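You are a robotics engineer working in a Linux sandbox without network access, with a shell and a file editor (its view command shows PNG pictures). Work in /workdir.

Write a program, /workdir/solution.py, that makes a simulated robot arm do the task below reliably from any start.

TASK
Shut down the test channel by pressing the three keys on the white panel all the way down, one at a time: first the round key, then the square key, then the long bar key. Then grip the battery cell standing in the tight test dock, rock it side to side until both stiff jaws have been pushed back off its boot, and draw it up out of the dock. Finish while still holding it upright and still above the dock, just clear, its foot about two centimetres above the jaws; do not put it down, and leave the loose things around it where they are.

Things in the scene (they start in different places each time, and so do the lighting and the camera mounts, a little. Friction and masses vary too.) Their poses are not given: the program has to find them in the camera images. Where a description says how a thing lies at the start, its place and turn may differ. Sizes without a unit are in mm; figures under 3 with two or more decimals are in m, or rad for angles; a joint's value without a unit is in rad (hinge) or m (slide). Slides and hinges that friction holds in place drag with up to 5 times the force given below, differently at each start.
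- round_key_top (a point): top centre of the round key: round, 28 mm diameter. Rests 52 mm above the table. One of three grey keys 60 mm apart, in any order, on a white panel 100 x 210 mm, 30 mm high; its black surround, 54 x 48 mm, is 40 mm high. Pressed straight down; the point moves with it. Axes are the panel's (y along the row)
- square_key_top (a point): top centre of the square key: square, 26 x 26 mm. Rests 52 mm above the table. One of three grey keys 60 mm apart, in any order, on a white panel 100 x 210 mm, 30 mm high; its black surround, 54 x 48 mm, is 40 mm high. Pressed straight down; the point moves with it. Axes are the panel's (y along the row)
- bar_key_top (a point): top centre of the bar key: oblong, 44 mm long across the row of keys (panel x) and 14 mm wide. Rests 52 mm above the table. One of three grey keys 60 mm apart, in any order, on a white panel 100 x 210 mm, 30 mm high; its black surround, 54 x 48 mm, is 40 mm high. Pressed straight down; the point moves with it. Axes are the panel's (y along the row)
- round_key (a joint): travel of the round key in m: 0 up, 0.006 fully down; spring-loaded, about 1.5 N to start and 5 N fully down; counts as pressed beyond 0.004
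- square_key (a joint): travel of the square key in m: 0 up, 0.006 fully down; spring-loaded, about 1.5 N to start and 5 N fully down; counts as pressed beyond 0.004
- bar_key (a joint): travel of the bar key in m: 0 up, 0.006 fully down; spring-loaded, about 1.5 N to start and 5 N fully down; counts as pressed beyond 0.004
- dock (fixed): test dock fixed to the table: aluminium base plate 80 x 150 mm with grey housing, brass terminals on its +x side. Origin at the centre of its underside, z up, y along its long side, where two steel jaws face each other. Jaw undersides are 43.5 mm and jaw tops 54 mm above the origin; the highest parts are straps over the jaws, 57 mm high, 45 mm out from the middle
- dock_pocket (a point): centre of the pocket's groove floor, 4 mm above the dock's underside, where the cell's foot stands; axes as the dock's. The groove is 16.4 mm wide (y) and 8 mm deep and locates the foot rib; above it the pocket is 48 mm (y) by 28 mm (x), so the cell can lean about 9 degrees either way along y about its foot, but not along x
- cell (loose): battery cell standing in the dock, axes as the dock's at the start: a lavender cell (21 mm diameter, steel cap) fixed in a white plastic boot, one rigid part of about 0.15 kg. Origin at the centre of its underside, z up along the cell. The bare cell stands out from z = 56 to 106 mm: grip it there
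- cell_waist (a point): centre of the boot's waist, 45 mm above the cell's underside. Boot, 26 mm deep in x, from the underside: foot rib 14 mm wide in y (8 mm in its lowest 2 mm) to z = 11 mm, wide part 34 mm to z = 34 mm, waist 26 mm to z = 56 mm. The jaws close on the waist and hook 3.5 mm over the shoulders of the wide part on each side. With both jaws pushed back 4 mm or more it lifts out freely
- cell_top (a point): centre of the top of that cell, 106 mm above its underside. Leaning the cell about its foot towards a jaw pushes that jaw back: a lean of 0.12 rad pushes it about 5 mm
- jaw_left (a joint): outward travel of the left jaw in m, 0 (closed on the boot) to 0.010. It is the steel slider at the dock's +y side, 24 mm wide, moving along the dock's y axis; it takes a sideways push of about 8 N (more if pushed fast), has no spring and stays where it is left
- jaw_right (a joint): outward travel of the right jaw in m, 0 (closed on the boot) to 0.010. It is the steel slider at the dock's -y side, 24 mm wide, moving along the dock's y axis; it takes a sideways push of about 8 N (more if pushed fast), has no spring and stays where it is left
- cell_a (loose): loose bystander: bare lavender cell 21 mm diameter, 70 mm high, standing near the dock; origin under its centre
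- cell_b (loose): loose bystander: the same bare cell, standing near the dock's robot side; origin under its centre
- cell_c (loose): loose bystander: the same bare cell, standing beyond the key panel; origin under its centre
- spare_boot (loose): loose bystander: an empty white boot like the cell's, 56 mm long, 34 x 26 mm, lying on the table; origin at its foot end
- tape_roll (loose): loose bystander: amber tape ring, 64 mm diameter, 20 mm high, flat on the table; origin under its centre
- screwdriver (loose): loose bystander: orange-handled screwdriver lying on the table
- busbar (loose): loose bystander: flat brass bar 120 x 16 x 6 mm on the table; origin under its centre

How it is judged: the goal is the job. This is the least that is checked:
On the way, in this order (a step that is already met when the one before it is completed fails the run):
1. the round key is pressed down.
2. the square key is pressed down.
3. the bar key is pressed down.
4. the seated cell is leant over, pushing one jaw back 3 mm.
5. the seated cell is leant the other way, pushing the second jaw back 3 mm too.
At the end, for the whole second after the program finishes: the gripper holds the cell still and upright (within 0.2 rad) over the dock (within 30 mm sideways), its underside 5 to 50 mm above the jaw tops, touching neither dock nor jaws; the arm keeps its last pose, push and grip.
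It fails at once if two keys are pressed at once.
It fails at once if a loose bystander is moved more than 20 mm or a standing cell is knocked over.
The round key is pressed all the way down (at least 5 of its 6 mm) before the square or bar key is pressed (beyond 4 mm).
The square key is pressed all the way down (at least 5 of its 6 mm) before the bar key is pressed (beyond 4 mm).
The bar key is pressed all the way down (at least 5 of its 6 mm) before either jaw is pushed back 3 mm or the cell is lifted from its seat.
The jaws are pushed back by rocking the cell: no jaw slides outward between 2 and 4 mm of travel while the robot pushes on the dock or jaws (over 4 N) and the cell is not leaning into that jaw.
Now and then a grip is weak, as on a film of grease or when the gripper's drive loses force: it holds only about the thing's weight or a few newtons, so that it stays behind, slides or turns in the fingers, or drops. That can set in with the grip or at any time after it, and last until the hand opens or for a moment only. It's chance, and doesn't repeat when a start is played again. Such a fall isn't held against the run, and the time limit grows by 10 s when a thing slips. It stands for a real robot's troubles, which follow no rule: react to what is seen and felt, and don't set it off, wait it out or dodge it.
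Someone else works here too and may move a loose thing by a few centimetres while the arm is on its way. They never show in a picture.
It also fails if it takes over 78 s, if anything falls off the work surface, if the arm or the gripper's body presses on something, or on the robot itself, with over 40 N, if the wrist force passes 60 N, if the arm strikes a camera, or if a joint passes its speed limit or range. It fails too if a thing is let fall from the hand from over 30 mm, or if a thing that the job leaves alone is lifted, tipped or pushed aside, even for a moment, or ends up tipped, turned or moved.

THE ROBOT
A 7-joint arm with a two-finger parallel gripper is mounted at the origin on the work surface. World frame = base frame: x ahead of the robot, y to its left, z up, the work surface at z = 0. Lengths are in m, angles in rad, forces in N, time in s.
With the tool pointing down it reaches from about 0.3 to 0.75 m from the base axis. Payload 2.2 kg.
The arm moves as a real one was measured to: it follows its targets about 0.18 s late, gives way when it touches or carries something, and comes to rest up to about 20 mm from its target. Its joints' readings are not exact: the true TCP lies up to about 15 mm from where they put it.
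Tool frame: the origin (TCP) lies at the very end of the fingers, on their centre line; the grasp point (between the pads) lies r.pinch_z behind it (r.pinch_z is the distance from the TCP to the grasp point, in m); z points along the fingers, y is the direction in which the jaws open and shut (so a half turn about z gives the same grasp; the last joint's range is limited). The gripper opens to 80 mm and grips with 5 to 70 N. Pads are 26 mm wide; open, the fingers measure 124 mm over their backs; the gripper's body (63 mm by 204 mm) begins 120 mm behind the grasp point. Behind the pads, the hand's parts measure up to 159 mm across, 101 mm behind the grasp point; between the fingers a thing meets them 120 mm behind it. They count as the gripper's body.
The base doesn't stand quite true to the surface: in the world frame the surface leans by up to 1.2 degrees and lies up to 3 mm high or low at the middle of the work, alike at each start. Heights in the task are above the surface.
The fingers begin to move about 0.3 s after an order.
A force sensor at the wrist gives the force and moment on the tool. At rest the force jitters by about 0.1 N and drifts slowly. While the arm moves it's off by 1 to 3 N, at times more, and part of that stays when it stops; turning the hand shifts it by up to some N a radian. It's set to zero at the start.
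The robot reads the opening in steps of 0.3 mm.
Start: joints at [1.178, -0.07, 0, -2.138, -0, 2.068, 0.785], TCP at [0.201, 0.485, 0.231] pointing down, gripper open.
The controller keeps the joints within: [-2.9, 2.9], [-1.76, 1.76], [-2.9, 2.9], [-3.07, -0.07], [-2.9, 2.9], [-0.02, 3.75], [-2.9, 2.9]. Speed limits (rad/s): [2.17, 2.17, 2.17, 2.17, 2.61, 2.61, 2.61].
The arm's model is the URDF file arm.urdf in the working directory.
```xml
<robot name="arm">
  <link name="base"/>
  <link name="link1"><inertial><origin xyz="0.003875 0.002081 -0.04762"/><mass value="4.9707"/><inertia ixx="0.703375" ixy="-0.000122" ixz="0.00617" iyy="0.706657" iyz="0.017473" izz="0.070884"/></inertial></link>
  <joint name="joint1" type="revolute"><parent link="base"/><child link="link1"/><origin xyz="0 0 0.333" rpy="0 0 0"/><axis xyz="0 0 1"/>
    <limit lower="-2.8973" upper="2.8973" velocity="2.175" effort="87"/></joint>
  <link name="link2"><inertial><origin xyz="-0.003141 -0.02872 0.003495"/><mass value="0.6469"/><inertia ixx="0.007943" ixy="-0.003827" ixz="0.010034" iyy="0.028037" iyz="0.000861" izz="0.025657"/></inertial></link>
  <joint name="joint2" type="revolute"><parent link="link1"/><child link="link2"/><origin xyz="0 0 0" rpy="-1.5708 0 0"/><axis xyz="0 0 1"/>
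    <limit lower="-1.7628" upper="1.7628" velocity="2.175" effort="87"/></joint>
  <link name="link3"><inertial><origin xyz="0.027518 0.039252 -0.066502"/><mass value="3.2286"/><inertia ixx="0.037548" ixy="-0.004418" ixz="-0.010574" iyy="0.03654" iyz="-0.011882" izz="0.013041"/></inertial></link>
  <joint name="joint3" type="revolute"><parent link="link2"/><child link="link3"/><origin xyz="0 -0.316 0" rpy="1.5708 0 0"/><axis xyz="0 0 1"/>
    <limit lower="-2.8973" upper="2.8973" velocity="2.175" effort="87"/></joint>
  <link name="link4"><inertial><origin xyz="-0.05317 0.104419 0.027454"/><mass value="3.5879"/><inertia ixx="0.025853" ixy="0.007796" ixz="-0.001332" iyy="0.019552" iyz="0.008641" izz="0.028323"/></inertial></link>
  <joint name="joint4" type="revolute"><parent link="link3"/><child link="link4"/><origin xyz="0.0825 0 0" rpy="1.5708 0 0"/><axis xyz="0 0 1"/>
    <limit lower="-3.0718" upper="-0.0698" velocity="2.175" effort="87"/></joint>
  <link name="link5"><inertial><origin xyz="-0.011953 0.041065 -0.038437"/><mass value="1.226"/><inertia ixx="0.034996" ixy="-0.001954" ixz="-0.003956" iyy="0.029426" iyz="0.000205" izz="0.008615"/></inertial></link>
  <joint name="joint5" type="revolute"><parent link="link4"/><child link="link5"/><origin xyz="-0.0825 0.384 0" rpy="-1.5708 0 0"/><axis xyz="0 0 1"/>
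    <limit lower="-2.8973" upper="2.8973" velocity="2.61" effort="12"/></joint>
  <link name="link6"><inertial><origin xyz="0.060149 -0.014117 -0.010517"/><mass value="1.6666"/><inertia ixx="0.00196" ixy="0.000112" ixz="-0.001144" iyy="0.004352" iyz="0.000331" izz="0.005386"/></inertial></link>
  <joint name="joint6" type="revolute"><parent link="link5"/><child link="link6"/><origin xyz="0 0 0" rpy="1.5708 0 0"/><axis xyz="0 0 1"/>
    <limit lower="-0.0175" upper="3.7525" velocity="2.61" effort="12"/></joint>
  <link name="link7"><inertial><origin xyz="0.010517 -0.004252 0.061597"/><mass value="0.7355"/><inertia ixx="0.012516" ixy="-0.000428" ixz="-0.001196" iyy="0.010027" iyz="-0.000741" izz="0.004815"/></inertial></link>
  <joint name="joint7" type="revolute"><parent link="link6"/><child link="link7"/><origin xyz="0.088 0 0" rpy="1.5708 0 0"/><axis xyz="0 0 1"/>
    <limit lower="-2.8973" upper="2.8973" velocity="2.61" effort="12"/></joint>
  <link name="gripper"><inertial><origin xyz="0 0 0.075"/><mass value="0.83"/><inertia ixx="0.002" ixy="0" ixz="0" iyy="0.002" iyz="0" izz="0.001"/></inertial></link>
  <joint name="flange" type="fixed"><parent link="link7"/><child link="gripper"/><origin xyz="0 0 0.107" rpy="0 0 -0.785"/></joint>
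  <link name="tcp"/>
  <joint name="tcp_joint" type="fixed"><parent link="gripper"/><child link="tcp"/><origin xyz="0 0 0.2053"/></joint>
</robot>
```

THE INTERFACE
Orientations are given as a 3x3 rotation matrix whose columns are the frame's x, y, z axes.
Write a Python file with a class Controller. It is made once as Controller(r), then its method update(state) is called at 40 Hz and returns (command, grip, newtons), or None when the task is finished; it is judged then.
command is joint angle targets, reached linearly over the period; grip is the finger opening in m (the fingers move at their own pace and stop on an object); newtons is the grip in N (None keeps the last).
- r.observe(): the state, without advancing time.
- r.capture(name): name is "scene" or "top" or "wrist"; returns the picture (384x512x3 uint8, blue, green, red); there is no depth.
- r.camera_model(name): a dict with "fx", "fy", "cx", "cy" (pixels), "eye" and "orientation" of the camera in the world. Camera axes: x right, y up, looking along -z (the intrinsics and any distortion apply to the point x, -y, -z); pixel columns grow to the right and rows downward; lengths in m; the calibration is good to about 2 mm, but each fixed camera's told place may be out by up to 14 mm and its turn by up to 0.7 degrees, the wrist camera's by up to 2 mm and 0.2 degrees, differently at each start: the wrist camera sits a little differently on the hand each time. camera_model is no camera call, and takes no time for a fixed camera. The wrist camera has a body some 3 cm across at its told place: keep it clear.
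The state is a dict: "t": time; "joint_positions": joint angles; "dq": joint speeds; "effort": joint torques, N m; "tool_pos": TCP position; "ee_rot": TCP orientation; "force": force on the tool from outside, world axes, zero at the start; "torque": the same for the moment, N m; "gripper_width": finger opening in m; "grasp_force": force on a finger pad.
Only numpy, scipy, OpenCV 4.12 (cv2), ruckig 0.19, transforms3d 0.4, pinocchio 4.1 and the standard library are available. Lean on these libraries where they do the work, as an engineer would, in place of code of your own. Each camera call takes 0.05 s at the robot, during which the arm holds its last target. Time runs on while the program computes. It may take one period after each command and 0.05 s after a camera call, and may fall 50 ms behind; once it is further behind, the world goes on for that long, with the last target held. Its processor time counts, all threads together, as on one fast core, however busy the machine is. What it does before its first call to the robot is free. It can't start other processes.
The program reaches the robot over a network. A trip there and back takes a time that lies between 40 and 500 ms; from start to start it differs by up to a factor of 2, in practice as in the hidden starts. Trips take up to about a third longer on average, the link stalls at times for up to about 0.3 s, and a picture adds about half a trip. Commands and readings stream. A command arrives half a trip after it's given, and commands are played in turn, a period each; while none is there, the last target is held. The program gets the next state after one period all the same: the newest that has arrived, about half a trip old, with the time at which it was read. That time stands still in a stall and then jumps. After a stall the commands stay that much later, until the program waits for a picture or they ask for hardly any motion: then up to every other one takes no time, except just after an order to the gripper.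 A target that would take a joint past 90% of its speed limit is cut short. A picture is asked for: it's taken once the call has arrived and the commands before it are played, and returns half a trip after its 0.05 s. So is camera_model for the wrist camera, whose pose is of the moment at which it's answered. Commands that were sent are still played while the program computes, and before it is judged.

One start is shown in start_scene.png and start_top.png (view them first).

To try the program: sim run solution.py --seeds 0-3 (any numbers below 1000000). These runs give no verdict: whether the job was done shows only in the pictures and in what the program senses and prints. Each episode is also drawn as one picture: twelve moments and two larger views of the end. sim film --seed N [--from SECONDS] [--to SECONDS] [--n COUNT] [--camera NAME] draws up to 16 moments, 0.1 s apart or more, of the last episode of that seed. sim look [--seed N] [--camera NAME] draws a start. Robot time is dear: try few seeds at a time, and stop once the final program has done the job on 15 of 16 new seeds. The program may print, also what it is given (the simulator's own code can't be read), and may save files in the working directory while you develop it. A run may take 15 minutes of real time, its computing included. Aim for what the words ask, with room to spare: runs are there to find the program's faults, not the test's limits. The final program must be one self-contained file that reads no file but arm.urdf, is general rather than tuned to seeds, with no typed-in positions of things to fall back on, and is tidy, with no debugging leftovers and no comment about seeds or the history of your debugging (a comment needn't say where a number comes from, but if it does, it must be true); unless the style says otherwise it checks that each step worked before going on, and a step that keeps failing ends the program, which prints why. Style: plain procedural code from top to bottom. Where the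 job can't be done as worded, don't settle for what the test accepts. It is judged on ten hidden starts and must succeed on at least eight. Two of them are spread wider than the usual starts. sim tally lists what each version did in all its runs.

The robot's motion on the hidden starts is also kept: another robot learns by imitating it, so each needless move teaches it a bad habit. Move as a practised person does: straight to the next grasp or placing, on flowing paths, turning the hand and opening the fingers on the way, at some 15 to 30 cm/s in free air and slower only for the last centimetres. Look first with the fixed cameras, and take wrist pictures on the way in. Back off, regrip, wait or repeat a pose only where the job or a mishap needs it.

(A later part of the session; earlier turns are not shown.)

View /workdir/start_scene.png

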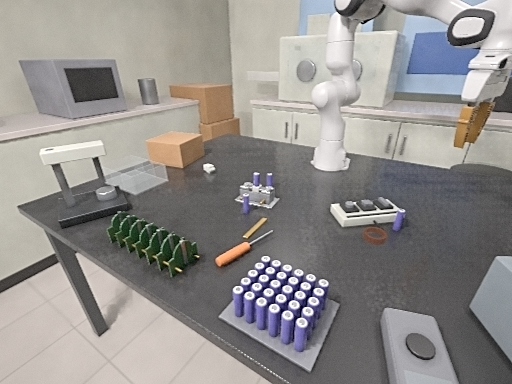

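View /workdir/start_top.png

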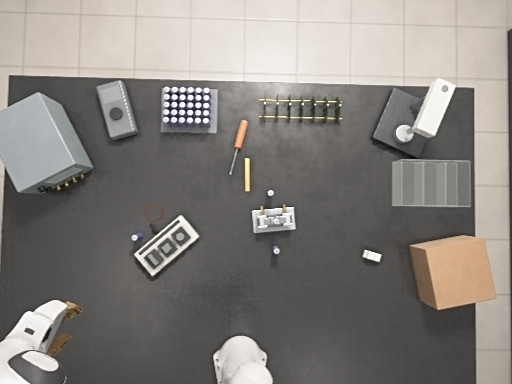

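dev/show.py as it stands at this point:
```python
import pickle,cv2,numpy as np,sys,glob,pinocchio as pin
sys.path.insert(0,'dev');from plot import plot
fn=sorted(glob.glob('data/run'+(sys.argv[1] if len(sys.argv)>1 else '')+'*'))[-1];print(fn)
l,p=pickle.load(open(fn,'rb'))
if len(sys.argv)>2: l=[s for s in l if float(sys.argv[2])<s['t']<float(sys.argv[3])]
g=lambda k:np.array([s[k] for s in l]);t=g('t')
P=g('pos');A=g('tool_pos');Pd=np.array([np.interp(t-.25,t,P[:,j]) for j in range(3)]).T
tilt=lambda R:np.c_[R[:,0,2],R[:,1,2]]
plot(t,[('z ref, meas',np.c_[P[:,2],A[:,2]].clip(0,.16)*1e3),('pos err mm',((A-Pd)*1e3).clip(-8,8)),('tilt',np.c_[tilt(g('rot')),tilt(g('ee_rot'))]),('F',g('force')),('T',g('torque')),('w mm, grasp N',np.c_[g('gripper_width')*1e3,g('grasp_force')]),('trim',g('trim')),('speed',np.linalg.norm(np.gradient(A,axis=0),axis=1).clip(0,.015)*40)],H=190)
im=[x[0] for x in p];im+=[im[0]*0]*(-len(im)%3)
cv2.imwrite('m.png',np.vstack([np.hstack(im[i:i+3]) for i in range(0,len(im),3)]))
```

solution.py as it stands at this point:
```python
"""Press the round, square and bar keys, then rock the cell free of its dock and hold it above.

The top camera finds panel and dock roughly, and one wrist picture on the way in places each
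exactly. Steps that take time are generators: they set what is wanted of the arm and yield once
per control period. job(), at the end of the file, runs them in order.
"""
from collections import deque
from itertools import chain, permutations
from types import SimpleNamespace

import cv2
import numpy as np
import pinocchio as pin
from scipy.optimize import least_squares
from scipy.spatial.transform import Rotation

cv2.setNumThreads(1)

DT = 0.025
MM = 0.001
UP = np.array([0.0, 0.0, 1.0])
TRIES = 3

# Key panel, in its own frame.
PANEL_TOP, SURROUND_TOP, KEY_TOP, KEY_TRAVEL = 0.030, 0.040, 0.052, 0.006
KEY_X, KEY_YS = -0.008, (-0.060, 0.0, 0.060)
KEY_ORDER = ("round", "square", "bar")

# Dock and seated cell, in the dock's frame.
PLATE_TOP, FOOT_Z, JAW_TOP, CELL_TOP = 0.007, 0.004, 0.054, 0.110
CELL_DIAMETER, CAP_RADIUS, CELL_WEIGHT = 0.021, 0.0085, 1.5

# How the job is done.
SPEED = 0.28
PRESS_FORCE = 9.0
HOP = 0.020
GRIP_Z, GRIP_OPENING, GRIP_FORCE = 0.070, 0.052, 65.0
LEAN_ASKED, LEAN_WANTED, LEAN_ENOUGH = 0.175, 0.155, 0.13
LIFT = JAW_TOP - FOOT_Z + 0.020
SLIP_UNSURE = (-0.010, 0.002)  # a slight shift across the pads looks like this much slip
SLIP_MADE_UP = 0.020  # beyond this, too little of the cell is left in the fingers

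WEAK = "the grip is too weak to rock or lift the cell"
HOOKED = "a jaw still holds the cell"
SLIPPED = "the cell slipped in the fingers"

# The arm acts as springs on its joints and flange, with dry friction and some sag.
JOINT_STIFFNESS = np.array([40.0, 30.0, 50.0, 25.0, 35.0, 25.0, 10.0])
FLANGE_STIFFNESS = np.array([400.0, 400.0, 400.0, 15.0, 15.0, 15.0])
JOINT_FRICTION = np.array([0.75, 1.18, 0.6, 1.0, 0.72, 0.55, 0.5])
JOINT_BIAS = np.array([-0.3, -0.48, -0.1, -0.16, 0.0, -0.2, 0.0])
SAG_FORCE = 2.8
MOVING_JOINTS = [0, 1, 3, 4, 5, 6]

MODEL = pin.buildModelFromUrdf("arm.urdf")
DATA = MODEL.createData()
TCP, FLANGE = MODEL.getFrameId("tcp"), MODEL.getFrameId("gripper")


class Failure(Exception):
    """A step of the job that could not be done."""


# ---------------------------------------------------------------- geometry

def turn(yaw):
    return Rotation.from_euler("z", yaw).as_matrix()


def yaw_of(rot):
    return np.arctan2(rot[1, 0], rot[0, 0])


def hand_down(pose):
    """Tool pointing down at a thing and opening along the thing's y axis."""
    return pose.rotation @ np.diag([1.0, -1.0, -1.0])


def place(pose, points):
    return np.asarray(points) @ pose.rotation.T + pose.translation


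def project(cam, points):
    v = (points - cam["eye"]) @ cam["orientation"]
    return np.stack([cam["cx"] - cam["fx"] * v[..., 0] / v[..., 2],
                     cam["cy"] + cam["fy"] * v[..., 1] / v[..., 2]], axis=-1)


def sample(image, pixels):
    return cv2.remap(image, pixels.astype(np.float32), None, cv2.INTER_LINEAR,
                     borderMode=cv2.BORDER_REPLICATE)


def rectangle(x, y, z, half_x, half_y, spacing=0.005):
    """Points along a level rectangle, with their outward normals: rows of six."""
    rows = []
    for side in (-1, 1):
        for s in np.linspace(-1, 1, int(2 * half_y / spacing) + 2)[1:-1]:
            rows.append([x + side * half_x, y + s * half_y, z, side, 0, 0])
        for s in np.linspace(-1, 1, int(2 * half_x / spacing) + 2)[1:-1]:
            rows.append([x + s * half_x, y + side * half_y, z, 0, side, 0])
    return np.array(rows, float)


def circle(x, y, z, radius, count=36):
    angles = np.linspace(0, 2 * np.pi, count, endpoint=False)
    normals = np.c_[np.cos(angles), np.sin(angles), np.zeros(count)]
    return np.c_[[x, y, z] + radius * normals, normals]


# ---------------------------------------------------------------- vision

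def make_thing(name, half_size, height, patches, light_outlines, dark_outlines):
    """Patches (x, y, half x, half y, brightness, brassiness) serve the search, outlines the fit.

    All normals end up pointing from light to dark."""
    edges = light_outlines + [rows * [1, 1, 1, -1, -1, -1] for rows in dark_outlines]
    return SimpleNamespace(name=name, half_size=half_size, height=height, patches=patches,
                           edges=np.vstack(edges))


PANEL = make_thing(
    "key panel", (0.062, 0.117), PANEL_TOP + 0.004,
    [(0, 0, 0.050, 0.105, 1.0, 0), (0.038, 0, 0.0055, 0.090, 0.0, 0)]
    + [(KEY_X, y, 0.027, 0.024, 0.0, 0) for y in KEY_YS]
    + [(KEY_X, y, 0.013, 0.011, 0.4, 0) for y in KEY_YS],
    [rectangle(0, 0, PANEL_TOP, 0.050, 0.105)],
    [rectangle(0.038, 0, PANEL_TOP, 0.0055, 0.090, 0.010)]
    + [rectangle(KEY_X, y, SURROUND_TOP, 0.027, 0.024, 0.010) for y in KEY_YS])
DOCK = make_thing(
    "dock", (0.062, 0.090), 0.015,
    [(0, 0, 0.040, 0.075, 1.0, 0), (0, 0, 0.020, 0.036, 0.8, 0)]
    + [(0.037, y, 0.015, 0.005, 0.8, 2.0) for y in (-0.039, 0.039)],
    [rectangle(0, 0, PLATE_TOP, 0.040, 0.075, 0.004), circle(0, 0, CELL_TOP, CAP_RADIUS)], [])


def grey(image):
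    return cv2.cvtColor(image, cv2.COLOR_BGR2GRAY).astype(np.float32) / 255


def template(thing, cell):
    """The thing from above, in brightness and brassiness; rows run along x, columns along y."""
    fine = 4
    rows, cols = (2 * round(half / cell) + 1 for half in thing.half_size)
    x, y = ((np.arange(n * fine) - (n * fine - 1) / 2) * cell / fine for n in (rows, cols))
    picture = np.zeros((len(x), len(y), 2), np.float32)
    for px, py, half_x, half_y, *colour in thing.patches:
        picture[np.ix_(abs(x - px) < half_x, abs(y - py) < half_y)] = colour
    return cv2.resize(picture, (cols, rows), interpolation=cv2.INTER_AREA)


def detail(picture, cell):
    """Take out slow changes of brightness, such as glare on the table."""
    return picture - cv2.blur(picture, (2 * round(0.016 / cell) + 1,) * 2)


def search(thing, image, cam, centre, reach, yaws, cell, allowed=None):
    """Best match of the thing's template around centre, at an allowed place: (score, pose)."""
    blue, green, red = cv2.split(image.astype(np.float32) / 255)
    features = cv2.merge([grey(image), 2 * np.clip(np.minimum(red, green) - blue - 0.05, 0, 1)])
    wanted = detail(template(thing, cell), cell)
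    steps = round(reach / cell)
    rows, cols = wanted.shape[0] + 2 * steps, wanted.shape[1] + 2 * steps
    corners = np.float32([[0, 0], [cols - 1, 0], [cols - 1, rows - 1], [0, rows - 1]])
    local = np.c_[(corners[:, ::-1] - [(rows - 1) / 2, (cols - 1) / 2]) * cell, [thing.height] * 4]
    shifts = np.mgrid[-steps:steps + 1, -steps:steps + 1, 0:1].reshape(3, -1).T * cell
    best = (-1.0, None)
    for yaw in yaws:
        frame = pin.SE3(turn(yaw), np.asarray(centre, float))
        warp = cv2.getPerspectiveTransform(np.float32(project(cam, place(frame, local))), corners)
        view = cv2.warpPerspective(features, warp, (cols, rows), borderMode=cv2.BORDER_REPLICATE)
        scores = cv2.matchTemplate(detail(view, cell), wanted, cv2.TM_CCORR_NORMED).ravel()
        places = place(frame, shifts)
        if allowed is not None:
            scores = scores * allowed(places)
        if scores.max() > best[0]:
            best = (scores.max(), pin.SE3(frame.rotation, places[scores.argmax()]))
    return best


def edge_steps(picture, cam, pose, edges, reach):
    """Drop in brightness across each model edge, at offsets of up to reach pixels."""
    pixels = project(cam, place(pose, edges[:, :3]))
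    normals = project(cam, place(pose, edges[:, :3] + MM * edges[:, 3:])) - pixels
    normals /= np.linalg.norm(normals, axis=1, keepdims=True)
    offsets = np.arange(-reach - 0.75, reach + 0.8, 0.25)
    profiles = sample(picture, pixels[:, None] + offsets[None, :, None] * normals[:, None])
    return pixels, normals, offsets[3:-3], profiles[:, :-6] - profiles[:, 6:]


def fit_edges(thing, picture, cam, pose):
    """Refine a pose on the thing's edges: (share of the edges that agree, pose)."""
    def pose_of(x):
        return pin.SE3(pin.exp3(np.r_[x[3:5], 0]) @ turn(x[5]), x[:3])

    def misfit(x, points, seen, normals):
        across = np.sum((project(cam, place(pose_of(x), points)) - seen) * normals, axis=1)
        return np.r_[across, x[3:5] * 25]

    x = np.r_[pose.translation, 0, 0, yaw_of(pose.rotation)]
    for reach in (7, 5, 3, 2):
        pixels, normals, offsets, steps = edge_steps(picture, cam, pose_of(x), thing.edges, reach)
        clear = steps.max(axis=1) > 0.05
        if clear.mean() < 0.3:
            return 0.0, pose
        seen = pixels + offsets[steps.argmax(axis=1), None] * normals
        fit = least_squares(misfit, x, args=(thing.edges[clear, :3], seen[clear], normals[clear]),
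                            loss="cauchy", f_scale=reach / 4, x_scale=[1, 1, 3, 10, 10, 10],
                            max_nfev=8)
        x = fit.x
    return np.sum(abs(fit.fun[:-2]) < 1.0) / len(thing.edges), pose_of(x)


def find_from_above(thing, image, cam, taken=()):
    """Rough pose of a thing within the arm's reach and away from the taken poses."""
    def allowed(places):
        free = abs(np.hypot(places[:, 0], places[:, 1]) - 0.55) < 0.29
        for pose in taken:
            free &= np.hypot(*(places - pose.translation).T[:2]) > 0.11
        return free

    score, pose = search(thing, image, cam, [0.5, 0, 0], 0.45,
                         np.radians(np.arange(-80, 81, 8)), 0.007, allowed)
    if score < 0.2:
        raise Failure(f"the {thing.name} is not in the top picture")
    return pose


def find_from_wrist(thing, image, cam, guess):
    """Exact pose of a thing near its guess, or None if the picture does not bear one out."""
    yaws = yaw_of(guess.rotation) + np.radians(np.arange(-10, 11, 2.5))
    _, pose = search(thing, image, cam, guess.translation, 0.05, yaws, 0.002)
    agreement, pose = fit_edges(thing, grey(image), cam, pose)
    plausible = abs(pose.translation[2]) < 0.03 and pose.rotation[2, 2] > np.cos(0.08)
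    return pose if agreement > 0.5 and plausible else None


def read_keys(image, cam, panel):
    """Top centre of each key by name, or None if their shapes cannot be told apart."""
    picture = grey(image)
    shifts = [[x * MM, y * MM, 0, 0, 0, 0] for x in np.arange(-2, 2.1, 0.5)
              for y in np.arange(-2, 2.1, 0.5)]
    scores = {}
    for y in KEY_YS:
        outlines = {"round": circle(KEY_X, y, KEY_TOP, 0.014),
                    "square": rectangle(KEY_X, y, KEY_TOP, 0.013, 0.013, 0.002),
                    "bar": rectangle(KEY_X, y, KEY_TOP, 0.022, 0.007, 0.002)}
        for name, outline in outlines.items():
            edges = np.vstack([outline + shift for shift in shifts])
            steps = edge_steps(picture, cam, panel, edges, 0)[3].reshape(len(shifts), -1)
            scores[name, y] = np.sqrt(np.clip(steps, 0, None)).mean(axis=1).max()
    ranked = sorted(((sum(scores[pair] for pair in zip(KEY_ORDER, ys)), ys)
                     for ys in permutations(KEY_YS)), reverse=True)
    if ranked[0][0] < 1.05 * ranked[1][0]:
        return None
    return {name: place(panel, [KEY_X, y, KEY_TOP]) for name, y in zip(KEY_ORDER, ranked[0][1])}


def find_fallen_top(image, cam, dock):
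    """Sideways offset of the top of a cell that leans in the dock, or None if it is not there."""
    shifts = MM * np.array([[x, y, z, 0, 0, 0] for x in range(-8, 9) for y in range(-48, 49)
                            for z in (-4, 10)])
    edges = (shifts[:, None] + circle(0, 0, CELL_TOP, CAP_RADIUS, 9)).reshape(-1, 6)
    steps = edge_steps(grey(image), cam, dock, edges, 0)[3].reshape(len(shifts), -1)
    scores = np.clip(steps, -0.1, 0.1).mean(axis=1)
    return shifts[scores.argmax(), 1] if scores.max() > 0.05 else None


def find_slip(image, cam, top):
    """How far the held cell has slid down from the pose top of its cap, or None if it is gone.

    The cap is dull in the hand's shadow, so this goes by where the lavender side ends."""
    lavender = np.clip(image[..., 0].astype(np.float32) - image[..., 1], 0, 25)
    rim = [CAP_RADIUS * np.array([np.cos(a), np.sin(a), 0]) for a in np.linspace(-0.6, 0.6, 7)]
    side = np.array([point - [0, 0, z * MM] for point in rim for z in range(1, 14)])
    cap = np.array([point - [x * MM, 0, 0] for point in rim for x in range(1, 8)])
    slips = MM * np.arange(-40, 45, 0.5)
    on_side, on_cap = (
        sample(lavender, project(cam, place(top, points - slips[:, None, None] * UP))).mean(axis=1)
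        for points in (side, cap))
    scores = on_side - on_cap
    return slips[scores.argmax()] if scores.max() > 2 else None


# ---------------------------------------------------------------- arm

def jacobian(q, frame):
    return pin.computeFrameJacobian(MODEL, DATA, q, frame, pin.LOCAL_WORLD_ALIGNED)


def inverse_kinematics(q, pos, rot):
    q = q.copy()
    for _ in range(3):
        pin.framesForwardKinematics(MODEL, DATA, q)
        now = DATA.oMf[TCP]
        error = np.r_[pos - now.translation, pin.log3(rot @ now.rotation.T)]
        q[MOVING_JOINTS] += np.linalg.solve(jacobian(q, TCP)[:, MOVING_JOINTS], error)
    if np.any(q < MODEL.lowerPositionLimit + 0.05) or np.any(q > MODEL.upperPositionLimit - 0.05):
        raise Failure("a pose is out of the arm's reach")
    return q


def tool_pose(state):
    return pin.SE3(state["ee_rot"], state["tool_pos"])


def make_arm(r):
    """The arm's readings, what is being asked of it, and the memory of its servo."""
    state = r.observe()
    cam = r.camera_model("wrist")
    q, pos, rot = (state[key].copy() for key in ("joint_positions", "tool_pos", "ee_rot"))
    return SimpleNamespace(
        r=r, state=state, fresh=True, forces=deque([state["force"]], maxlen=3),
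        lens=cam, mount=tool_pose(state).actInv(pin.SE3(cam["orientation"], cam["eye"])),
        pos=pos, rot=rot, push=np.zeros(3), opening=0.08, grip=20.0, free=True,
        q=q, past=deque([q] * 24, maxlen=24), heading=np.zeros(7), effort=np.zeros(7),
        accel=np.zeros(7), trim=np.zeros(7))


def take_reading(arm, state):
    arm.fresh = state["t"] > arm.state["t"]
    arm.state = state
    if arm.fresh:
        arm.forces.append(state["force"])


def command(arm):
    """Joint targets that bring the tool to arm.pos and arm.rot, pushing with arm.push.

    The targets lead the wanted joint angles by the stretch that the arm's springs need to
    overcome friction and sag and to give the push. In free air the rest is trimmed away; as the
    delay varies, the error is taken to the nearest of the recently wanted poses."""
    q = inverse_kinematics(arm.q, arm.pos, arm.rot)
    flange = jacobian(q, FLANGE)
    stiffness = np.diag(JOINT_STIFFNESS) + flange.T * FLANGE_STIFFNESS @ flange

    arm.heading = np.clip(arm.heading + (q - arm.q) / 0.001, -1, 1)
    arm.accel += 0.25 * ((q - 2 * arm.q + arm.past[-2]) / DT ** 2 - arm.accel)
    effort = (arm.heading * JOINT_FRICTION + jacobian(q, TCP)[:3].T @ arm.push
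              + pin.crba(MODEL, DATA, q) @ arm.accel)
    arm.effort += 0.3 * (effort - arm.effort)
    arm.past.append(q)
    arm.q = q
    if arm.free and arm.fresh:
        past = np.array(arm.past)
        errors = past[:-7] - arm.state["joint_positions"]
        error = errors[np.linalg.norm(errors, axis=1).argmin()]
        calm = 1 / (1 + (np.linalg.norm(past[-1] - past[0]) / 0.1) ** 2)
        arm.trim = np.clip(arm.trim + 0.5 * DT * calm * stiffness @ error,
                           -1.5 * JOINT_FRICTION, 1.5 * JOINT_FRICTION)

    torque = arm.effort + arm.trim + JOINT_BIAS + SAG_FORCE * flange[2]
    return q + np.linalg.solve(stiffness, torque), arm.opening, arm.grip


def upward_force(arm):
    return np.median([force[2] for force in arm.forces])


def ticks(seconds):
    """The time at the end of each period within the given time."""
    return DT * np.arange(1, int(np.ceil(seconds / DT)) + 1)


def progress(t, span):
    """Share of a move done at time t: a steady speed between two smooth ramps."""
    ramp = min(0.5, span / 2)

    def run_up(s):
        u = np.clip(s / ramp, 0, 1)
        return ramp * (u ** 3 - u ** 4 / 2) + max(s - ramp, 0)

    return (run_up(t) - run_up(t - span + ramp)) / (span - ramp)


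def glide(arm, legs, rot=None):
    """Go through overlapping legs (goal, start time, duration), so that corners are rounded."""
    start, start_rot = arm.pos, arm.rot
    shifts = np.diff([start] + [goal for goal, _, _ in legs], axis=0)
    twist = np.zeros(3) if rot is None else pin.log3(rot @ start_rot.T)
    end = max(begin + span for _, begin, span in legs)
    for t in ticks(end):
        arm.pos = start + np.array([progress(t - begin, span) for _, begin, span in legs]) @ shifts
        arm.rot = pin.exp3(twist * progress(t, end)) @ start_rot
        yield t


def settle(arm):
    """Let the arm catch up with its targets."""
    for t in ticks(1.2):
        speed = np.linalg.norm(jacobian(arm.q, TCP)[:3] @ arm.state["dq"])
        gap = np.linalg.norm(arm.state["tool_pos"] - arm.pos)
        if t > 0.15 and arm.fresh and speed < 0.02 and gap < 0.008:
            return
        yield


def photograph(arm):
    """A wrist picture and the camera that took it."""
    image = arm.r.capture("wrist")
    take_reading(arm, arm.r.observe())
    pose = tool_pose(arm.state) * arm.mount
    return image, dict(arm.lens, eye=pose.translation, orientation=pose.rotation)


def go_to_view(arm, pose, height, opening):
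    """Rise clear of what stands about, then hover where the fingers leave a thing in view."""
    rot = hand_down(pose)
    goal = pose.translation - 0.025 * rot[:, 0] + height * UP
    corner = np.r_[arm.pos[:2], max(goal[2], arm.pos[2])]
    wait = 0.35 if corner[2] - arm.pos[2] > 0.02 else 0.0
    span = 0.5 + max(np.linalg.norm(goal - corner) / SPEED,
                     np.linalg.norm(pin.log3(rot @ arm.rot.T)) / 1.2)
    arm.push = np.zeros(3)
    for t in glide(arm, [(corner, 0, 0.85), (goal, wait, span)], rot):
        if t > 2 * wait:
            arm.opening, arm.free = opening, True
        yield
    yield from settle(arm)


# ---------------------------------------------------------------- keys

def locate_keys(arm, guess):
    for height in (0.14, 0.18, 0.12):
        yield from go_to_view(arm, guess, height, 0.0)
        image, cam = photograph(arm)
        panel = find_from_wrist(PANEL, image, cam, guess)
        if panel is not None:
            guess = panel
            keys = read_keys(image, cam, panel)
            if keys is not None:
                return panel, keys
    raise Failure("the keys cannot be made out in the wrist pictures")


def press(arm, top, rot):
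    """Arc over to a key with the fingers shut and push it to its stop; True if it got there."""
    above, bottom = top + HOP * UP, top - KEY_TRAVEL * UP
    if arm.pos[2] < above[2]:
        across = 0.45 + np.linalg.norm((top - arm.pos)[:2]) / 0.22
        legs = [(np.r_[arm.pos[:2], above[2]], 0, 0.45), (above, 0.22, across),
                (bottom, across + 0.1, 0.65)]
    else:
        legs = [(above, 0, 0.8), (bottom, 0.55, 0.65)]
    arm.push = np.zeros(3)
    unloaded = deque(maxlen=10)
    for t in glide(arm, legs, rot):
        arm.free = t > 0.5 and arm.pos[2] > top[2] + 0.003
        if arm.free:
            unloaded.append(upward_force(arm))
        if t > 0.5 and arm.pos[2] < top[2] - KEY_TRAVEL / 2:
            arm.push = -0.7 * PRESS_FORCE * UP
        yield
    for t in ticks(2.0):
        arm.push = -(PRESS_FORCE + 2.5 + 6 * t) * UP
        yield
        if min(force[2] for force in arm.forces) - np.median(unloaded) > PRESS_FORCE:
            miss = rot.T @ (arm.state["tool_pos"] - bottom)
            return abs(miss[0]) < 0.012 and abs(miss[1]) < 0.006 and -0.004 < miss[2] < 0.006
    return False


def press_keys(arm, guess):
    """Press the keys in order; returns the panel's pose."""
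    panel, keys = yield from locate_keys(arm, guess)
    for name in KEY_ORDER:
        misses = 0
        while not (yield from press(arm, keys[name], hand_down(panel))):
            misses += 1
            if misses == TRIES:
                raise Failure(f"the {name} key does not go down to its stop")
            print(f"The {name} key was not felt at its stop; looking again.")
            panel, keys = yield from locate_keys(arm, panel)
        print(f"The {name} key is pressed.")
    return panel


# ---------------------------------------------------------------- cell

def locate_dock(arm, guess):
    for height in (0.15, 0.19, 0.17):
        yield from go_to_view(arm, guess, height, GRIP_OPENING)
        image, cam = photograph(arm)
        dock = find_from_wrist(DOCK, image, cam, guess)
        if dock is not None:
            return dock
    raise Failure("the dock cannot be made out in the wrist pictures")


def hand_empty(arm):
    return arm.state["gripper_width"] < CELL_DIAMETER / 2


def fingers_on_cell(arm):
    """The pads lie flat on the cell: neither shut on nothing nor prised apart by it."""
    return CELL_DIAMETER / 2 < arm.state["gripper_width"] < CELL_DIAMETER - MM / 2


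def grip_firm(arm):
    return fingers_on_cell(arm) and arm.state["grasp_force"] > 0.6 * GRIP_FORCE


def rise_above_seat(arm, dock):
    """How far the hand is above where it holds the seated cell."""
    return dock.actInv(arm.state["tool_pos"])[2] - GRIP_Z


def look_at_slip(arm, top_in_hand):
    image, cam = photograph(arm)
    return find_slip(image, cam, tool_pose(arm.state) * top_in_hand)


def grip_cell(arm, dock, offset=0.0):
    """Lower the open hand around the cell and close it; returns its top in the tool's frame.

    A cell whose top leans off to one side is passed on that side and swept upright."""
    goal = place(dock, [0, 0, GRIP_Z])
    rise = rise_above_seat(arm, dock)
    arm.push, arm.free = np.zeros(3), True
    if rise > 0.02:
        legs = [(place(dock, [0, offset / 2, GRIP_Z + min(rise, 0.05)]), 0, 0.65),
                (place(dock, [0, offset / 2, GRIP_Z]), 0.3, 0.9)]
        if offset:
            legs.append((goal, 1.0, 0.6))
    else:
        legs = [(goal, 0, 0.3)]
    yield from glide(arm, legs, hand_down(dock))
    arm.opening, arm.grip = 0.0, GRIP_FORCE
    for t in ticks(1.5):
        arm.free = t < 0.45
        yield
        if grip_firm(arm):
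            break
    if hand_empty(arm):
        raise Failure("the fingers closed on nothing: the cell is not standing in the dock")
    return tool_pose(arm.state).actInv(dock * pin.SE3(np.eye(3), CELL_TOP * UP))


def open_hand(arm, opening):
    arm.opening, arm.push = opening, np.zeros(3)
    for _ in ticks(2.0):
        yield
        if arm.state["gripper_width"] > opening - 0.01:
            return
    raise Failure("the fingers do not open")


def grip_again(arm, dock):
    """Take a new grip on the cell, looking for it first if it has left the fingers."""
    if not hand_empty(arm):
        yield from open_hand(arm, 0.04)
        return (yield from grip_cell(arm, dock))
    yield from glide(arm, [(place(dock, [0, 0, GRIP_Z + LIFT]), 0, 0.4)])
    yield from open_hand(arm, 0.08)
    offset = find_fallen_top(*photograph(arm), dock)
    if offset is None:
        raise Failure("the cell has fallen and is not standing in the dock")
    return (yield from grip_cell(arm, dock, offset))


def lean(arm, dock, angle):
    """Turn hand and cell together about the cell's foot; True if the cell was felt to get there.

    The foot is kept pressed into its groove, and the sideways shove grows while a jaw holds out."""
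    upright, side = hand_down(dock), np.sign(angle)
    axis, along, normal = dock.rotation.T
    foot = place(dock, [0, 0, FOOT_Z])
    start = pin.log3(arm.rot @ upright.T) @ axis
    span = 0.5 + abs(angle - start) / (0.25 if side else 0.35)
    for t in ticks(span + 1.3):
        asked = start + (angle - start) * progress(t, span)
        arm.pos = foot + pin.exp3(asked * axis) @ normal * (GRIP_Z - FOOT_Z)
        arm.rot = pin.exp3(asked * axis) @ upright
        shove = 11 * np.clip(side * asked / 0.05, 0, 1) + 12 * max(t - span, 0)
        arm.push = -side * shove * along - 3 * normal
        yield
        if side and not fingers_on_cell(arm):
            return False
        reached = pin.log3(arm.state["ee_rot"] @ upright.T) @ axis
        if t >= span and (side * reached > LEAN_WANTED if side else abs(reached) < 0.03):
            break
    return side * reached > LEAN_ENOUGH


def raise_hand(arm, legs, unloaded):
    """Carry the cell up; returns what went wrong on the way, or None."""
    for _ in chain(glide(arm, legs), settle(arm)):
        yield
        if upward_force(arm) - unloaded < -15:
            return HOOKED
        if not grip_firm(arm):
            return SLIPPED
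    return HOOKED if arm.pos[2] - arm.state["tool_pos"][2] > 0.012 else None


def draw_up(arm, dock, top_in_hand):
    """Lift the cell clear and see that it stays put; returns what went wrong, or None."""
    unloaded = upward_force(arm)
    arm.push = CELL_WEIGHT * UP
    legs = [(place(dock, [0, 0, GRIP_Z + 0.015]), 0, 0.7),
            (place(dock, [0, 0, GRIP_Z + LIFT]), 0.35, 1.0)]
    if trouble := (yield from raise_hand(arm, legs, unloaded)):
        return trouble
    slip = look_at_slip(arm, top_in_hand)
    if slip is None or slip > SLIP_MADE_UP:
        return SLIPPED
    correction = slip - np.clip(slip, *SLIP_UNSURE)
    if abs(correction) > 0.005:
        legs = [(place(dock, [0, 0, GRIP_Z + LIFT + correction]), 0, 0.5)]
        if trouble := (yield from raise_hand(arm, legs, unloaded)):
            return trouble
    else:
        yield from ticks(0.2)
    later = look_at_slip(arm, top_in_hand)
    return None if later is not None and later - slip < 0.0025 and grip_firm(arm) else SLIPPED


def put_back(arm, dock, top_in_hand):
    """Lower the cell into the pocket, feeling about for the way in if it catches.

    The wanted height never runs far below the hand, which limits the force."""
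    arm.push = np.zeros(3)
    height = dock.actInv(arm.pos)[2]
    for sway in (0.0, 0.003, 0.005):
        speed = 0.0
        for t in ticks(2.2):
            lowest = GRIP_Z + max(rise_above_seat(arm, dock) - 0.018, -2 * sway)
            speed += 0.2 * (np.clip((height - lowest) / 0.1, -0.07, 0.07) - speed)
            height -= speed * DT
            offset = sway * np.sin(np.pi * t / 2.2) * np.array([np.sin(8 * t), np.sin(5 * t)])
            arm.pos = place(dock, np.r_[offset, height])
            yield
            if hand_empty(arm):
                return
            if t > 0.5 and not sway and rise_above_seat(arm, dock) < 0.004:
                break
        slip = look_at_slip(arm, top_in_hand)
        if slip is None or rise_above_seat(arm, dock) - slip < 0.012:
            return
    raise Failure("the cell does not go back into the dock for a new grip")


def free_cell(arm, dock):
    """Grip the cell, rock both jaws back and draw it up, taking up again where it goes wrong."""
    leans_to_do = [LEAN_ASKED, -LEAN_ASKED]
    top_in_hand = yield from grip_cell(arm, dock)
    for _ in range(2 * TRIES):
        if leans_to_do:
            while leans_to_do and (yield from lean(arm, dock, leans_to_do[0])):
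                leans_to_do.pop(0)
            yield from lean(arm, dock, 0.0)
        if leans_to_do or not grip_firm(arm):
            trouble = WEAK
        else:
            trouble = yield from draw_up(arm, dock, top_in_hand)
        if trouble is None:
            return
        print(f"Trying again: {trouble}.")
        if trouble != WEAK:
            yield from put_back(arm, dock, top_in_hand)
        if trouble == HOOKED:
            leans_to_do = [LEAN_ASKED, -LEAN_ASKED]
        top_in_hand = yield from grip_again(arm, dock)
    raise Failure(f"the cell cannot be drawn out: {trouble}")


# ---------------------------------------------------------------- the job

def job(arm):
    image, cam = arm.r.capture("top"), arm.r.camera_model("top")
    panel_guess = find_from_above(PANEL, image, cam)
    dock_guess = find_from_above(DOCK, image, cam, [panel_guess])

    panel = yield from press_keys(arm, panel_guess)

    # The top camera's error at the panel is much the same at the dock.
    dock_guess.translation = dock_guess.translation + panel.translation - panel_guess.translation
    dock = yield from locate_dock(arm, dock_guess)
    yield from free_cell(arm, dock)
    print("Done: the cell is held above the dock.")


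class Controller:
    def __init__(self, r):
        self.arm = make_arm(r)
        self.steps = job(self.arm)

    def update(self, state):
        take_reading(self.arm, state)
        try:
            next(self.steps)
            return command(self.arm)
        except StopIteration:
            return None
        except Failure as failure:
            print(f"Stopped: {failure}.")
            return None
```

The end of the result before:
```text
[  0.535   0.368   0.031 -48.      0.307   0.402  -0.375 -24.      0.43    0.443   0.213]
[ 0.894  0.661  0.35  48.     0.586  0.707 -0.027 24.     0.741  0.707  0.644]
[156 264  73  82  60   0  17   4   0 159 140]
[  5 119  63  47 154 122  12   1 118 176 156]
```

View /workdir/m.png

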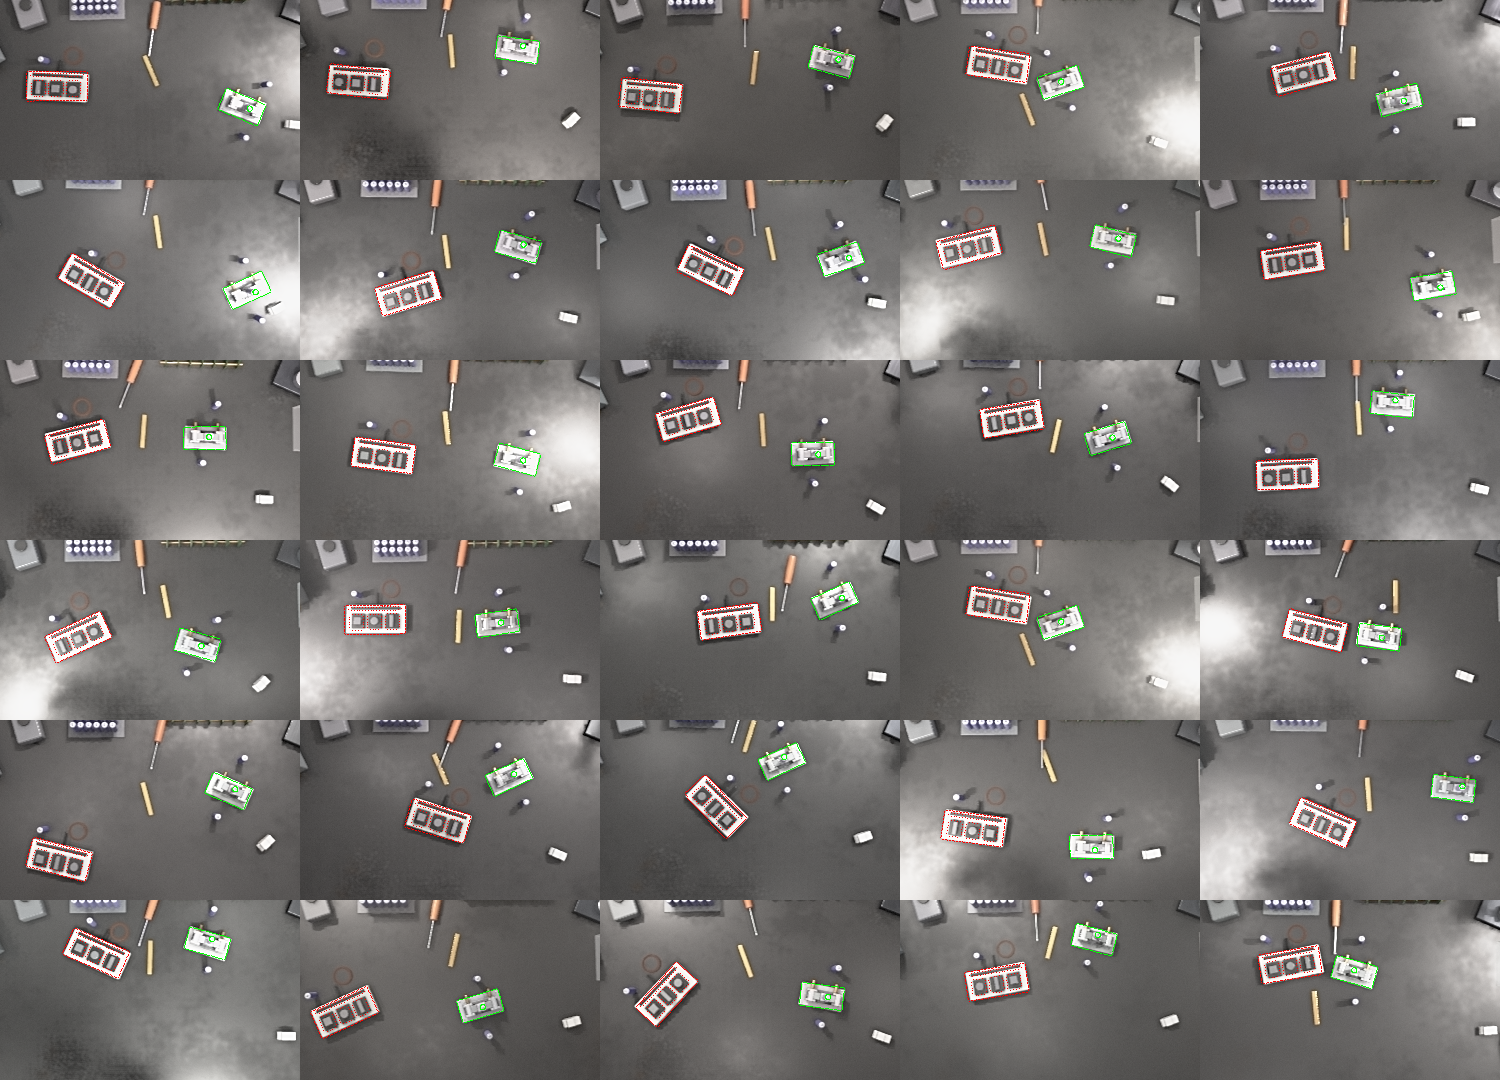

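```bash
cd /workdir; sed -i 's/overcome friction and sag and to give the push. In free air the rest is trimmed away; as the/overcome friction, inertia and sag and to give the push. In free air the rest is trimmed away;/; s/^    delay varies, the error is taken/    as the delay varies, the error is taken/' solution.py
cat > dev/emu2.py <<'E'

_ln=lean;_k=[0]
def lean(arm,dock,angle):
    _k[0]+=1
    if _k[0]==2: return True
    return (yield from _ln(arm,dock,angle))
E
cat solution.py dev/emu2.py dev/logger.py > dev/run.py; sim run dev/run.py --seeds 118;  python3 dev/show.py "" 0 60; cat solution.py dev/logger.py > dev/run.py; sim run dev/run.py --seeds 264
```

View /workdir/m2.png

```text
seed 118: ran (28.72 s, 0.52 s of it while the program computed)
  peaks (forces smoothed over 0.04 s; joint_speed as a share of its limit): {'wrist_N': 24.83, 'joint_speed': 0.34}
  printed:
    The round key is pressed.
    The square key is pressed.
    The bar key is pressed.
    Trying again: the grip is too weak to rock or lift the cell.
    Trying again: a jaw still holds the cell.
    Done: the cell is held above the dock.
    data/run014_171.pkl
seed 118 drawn, picture: /workdir/pics/film_17_118.png
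1 run
data/run014_171.pkl
seed 264: ran (20.87 s, 0.54 s of it while the program computed)
  peaks (forces smoothed over 0.04 s; joint_speed as a share of its limit): {'wrist_N': 11.92, 'joint_speed': 0.32}
  printed:
    The round key is pressed.
    The square key is pressed.
    The bar key is pressed.
    Done: the cell is held above the dock.
    data/run015_914.pkl
seed 264 drawn, picture: /workdir/pics/film_18_264.png
1 run
```

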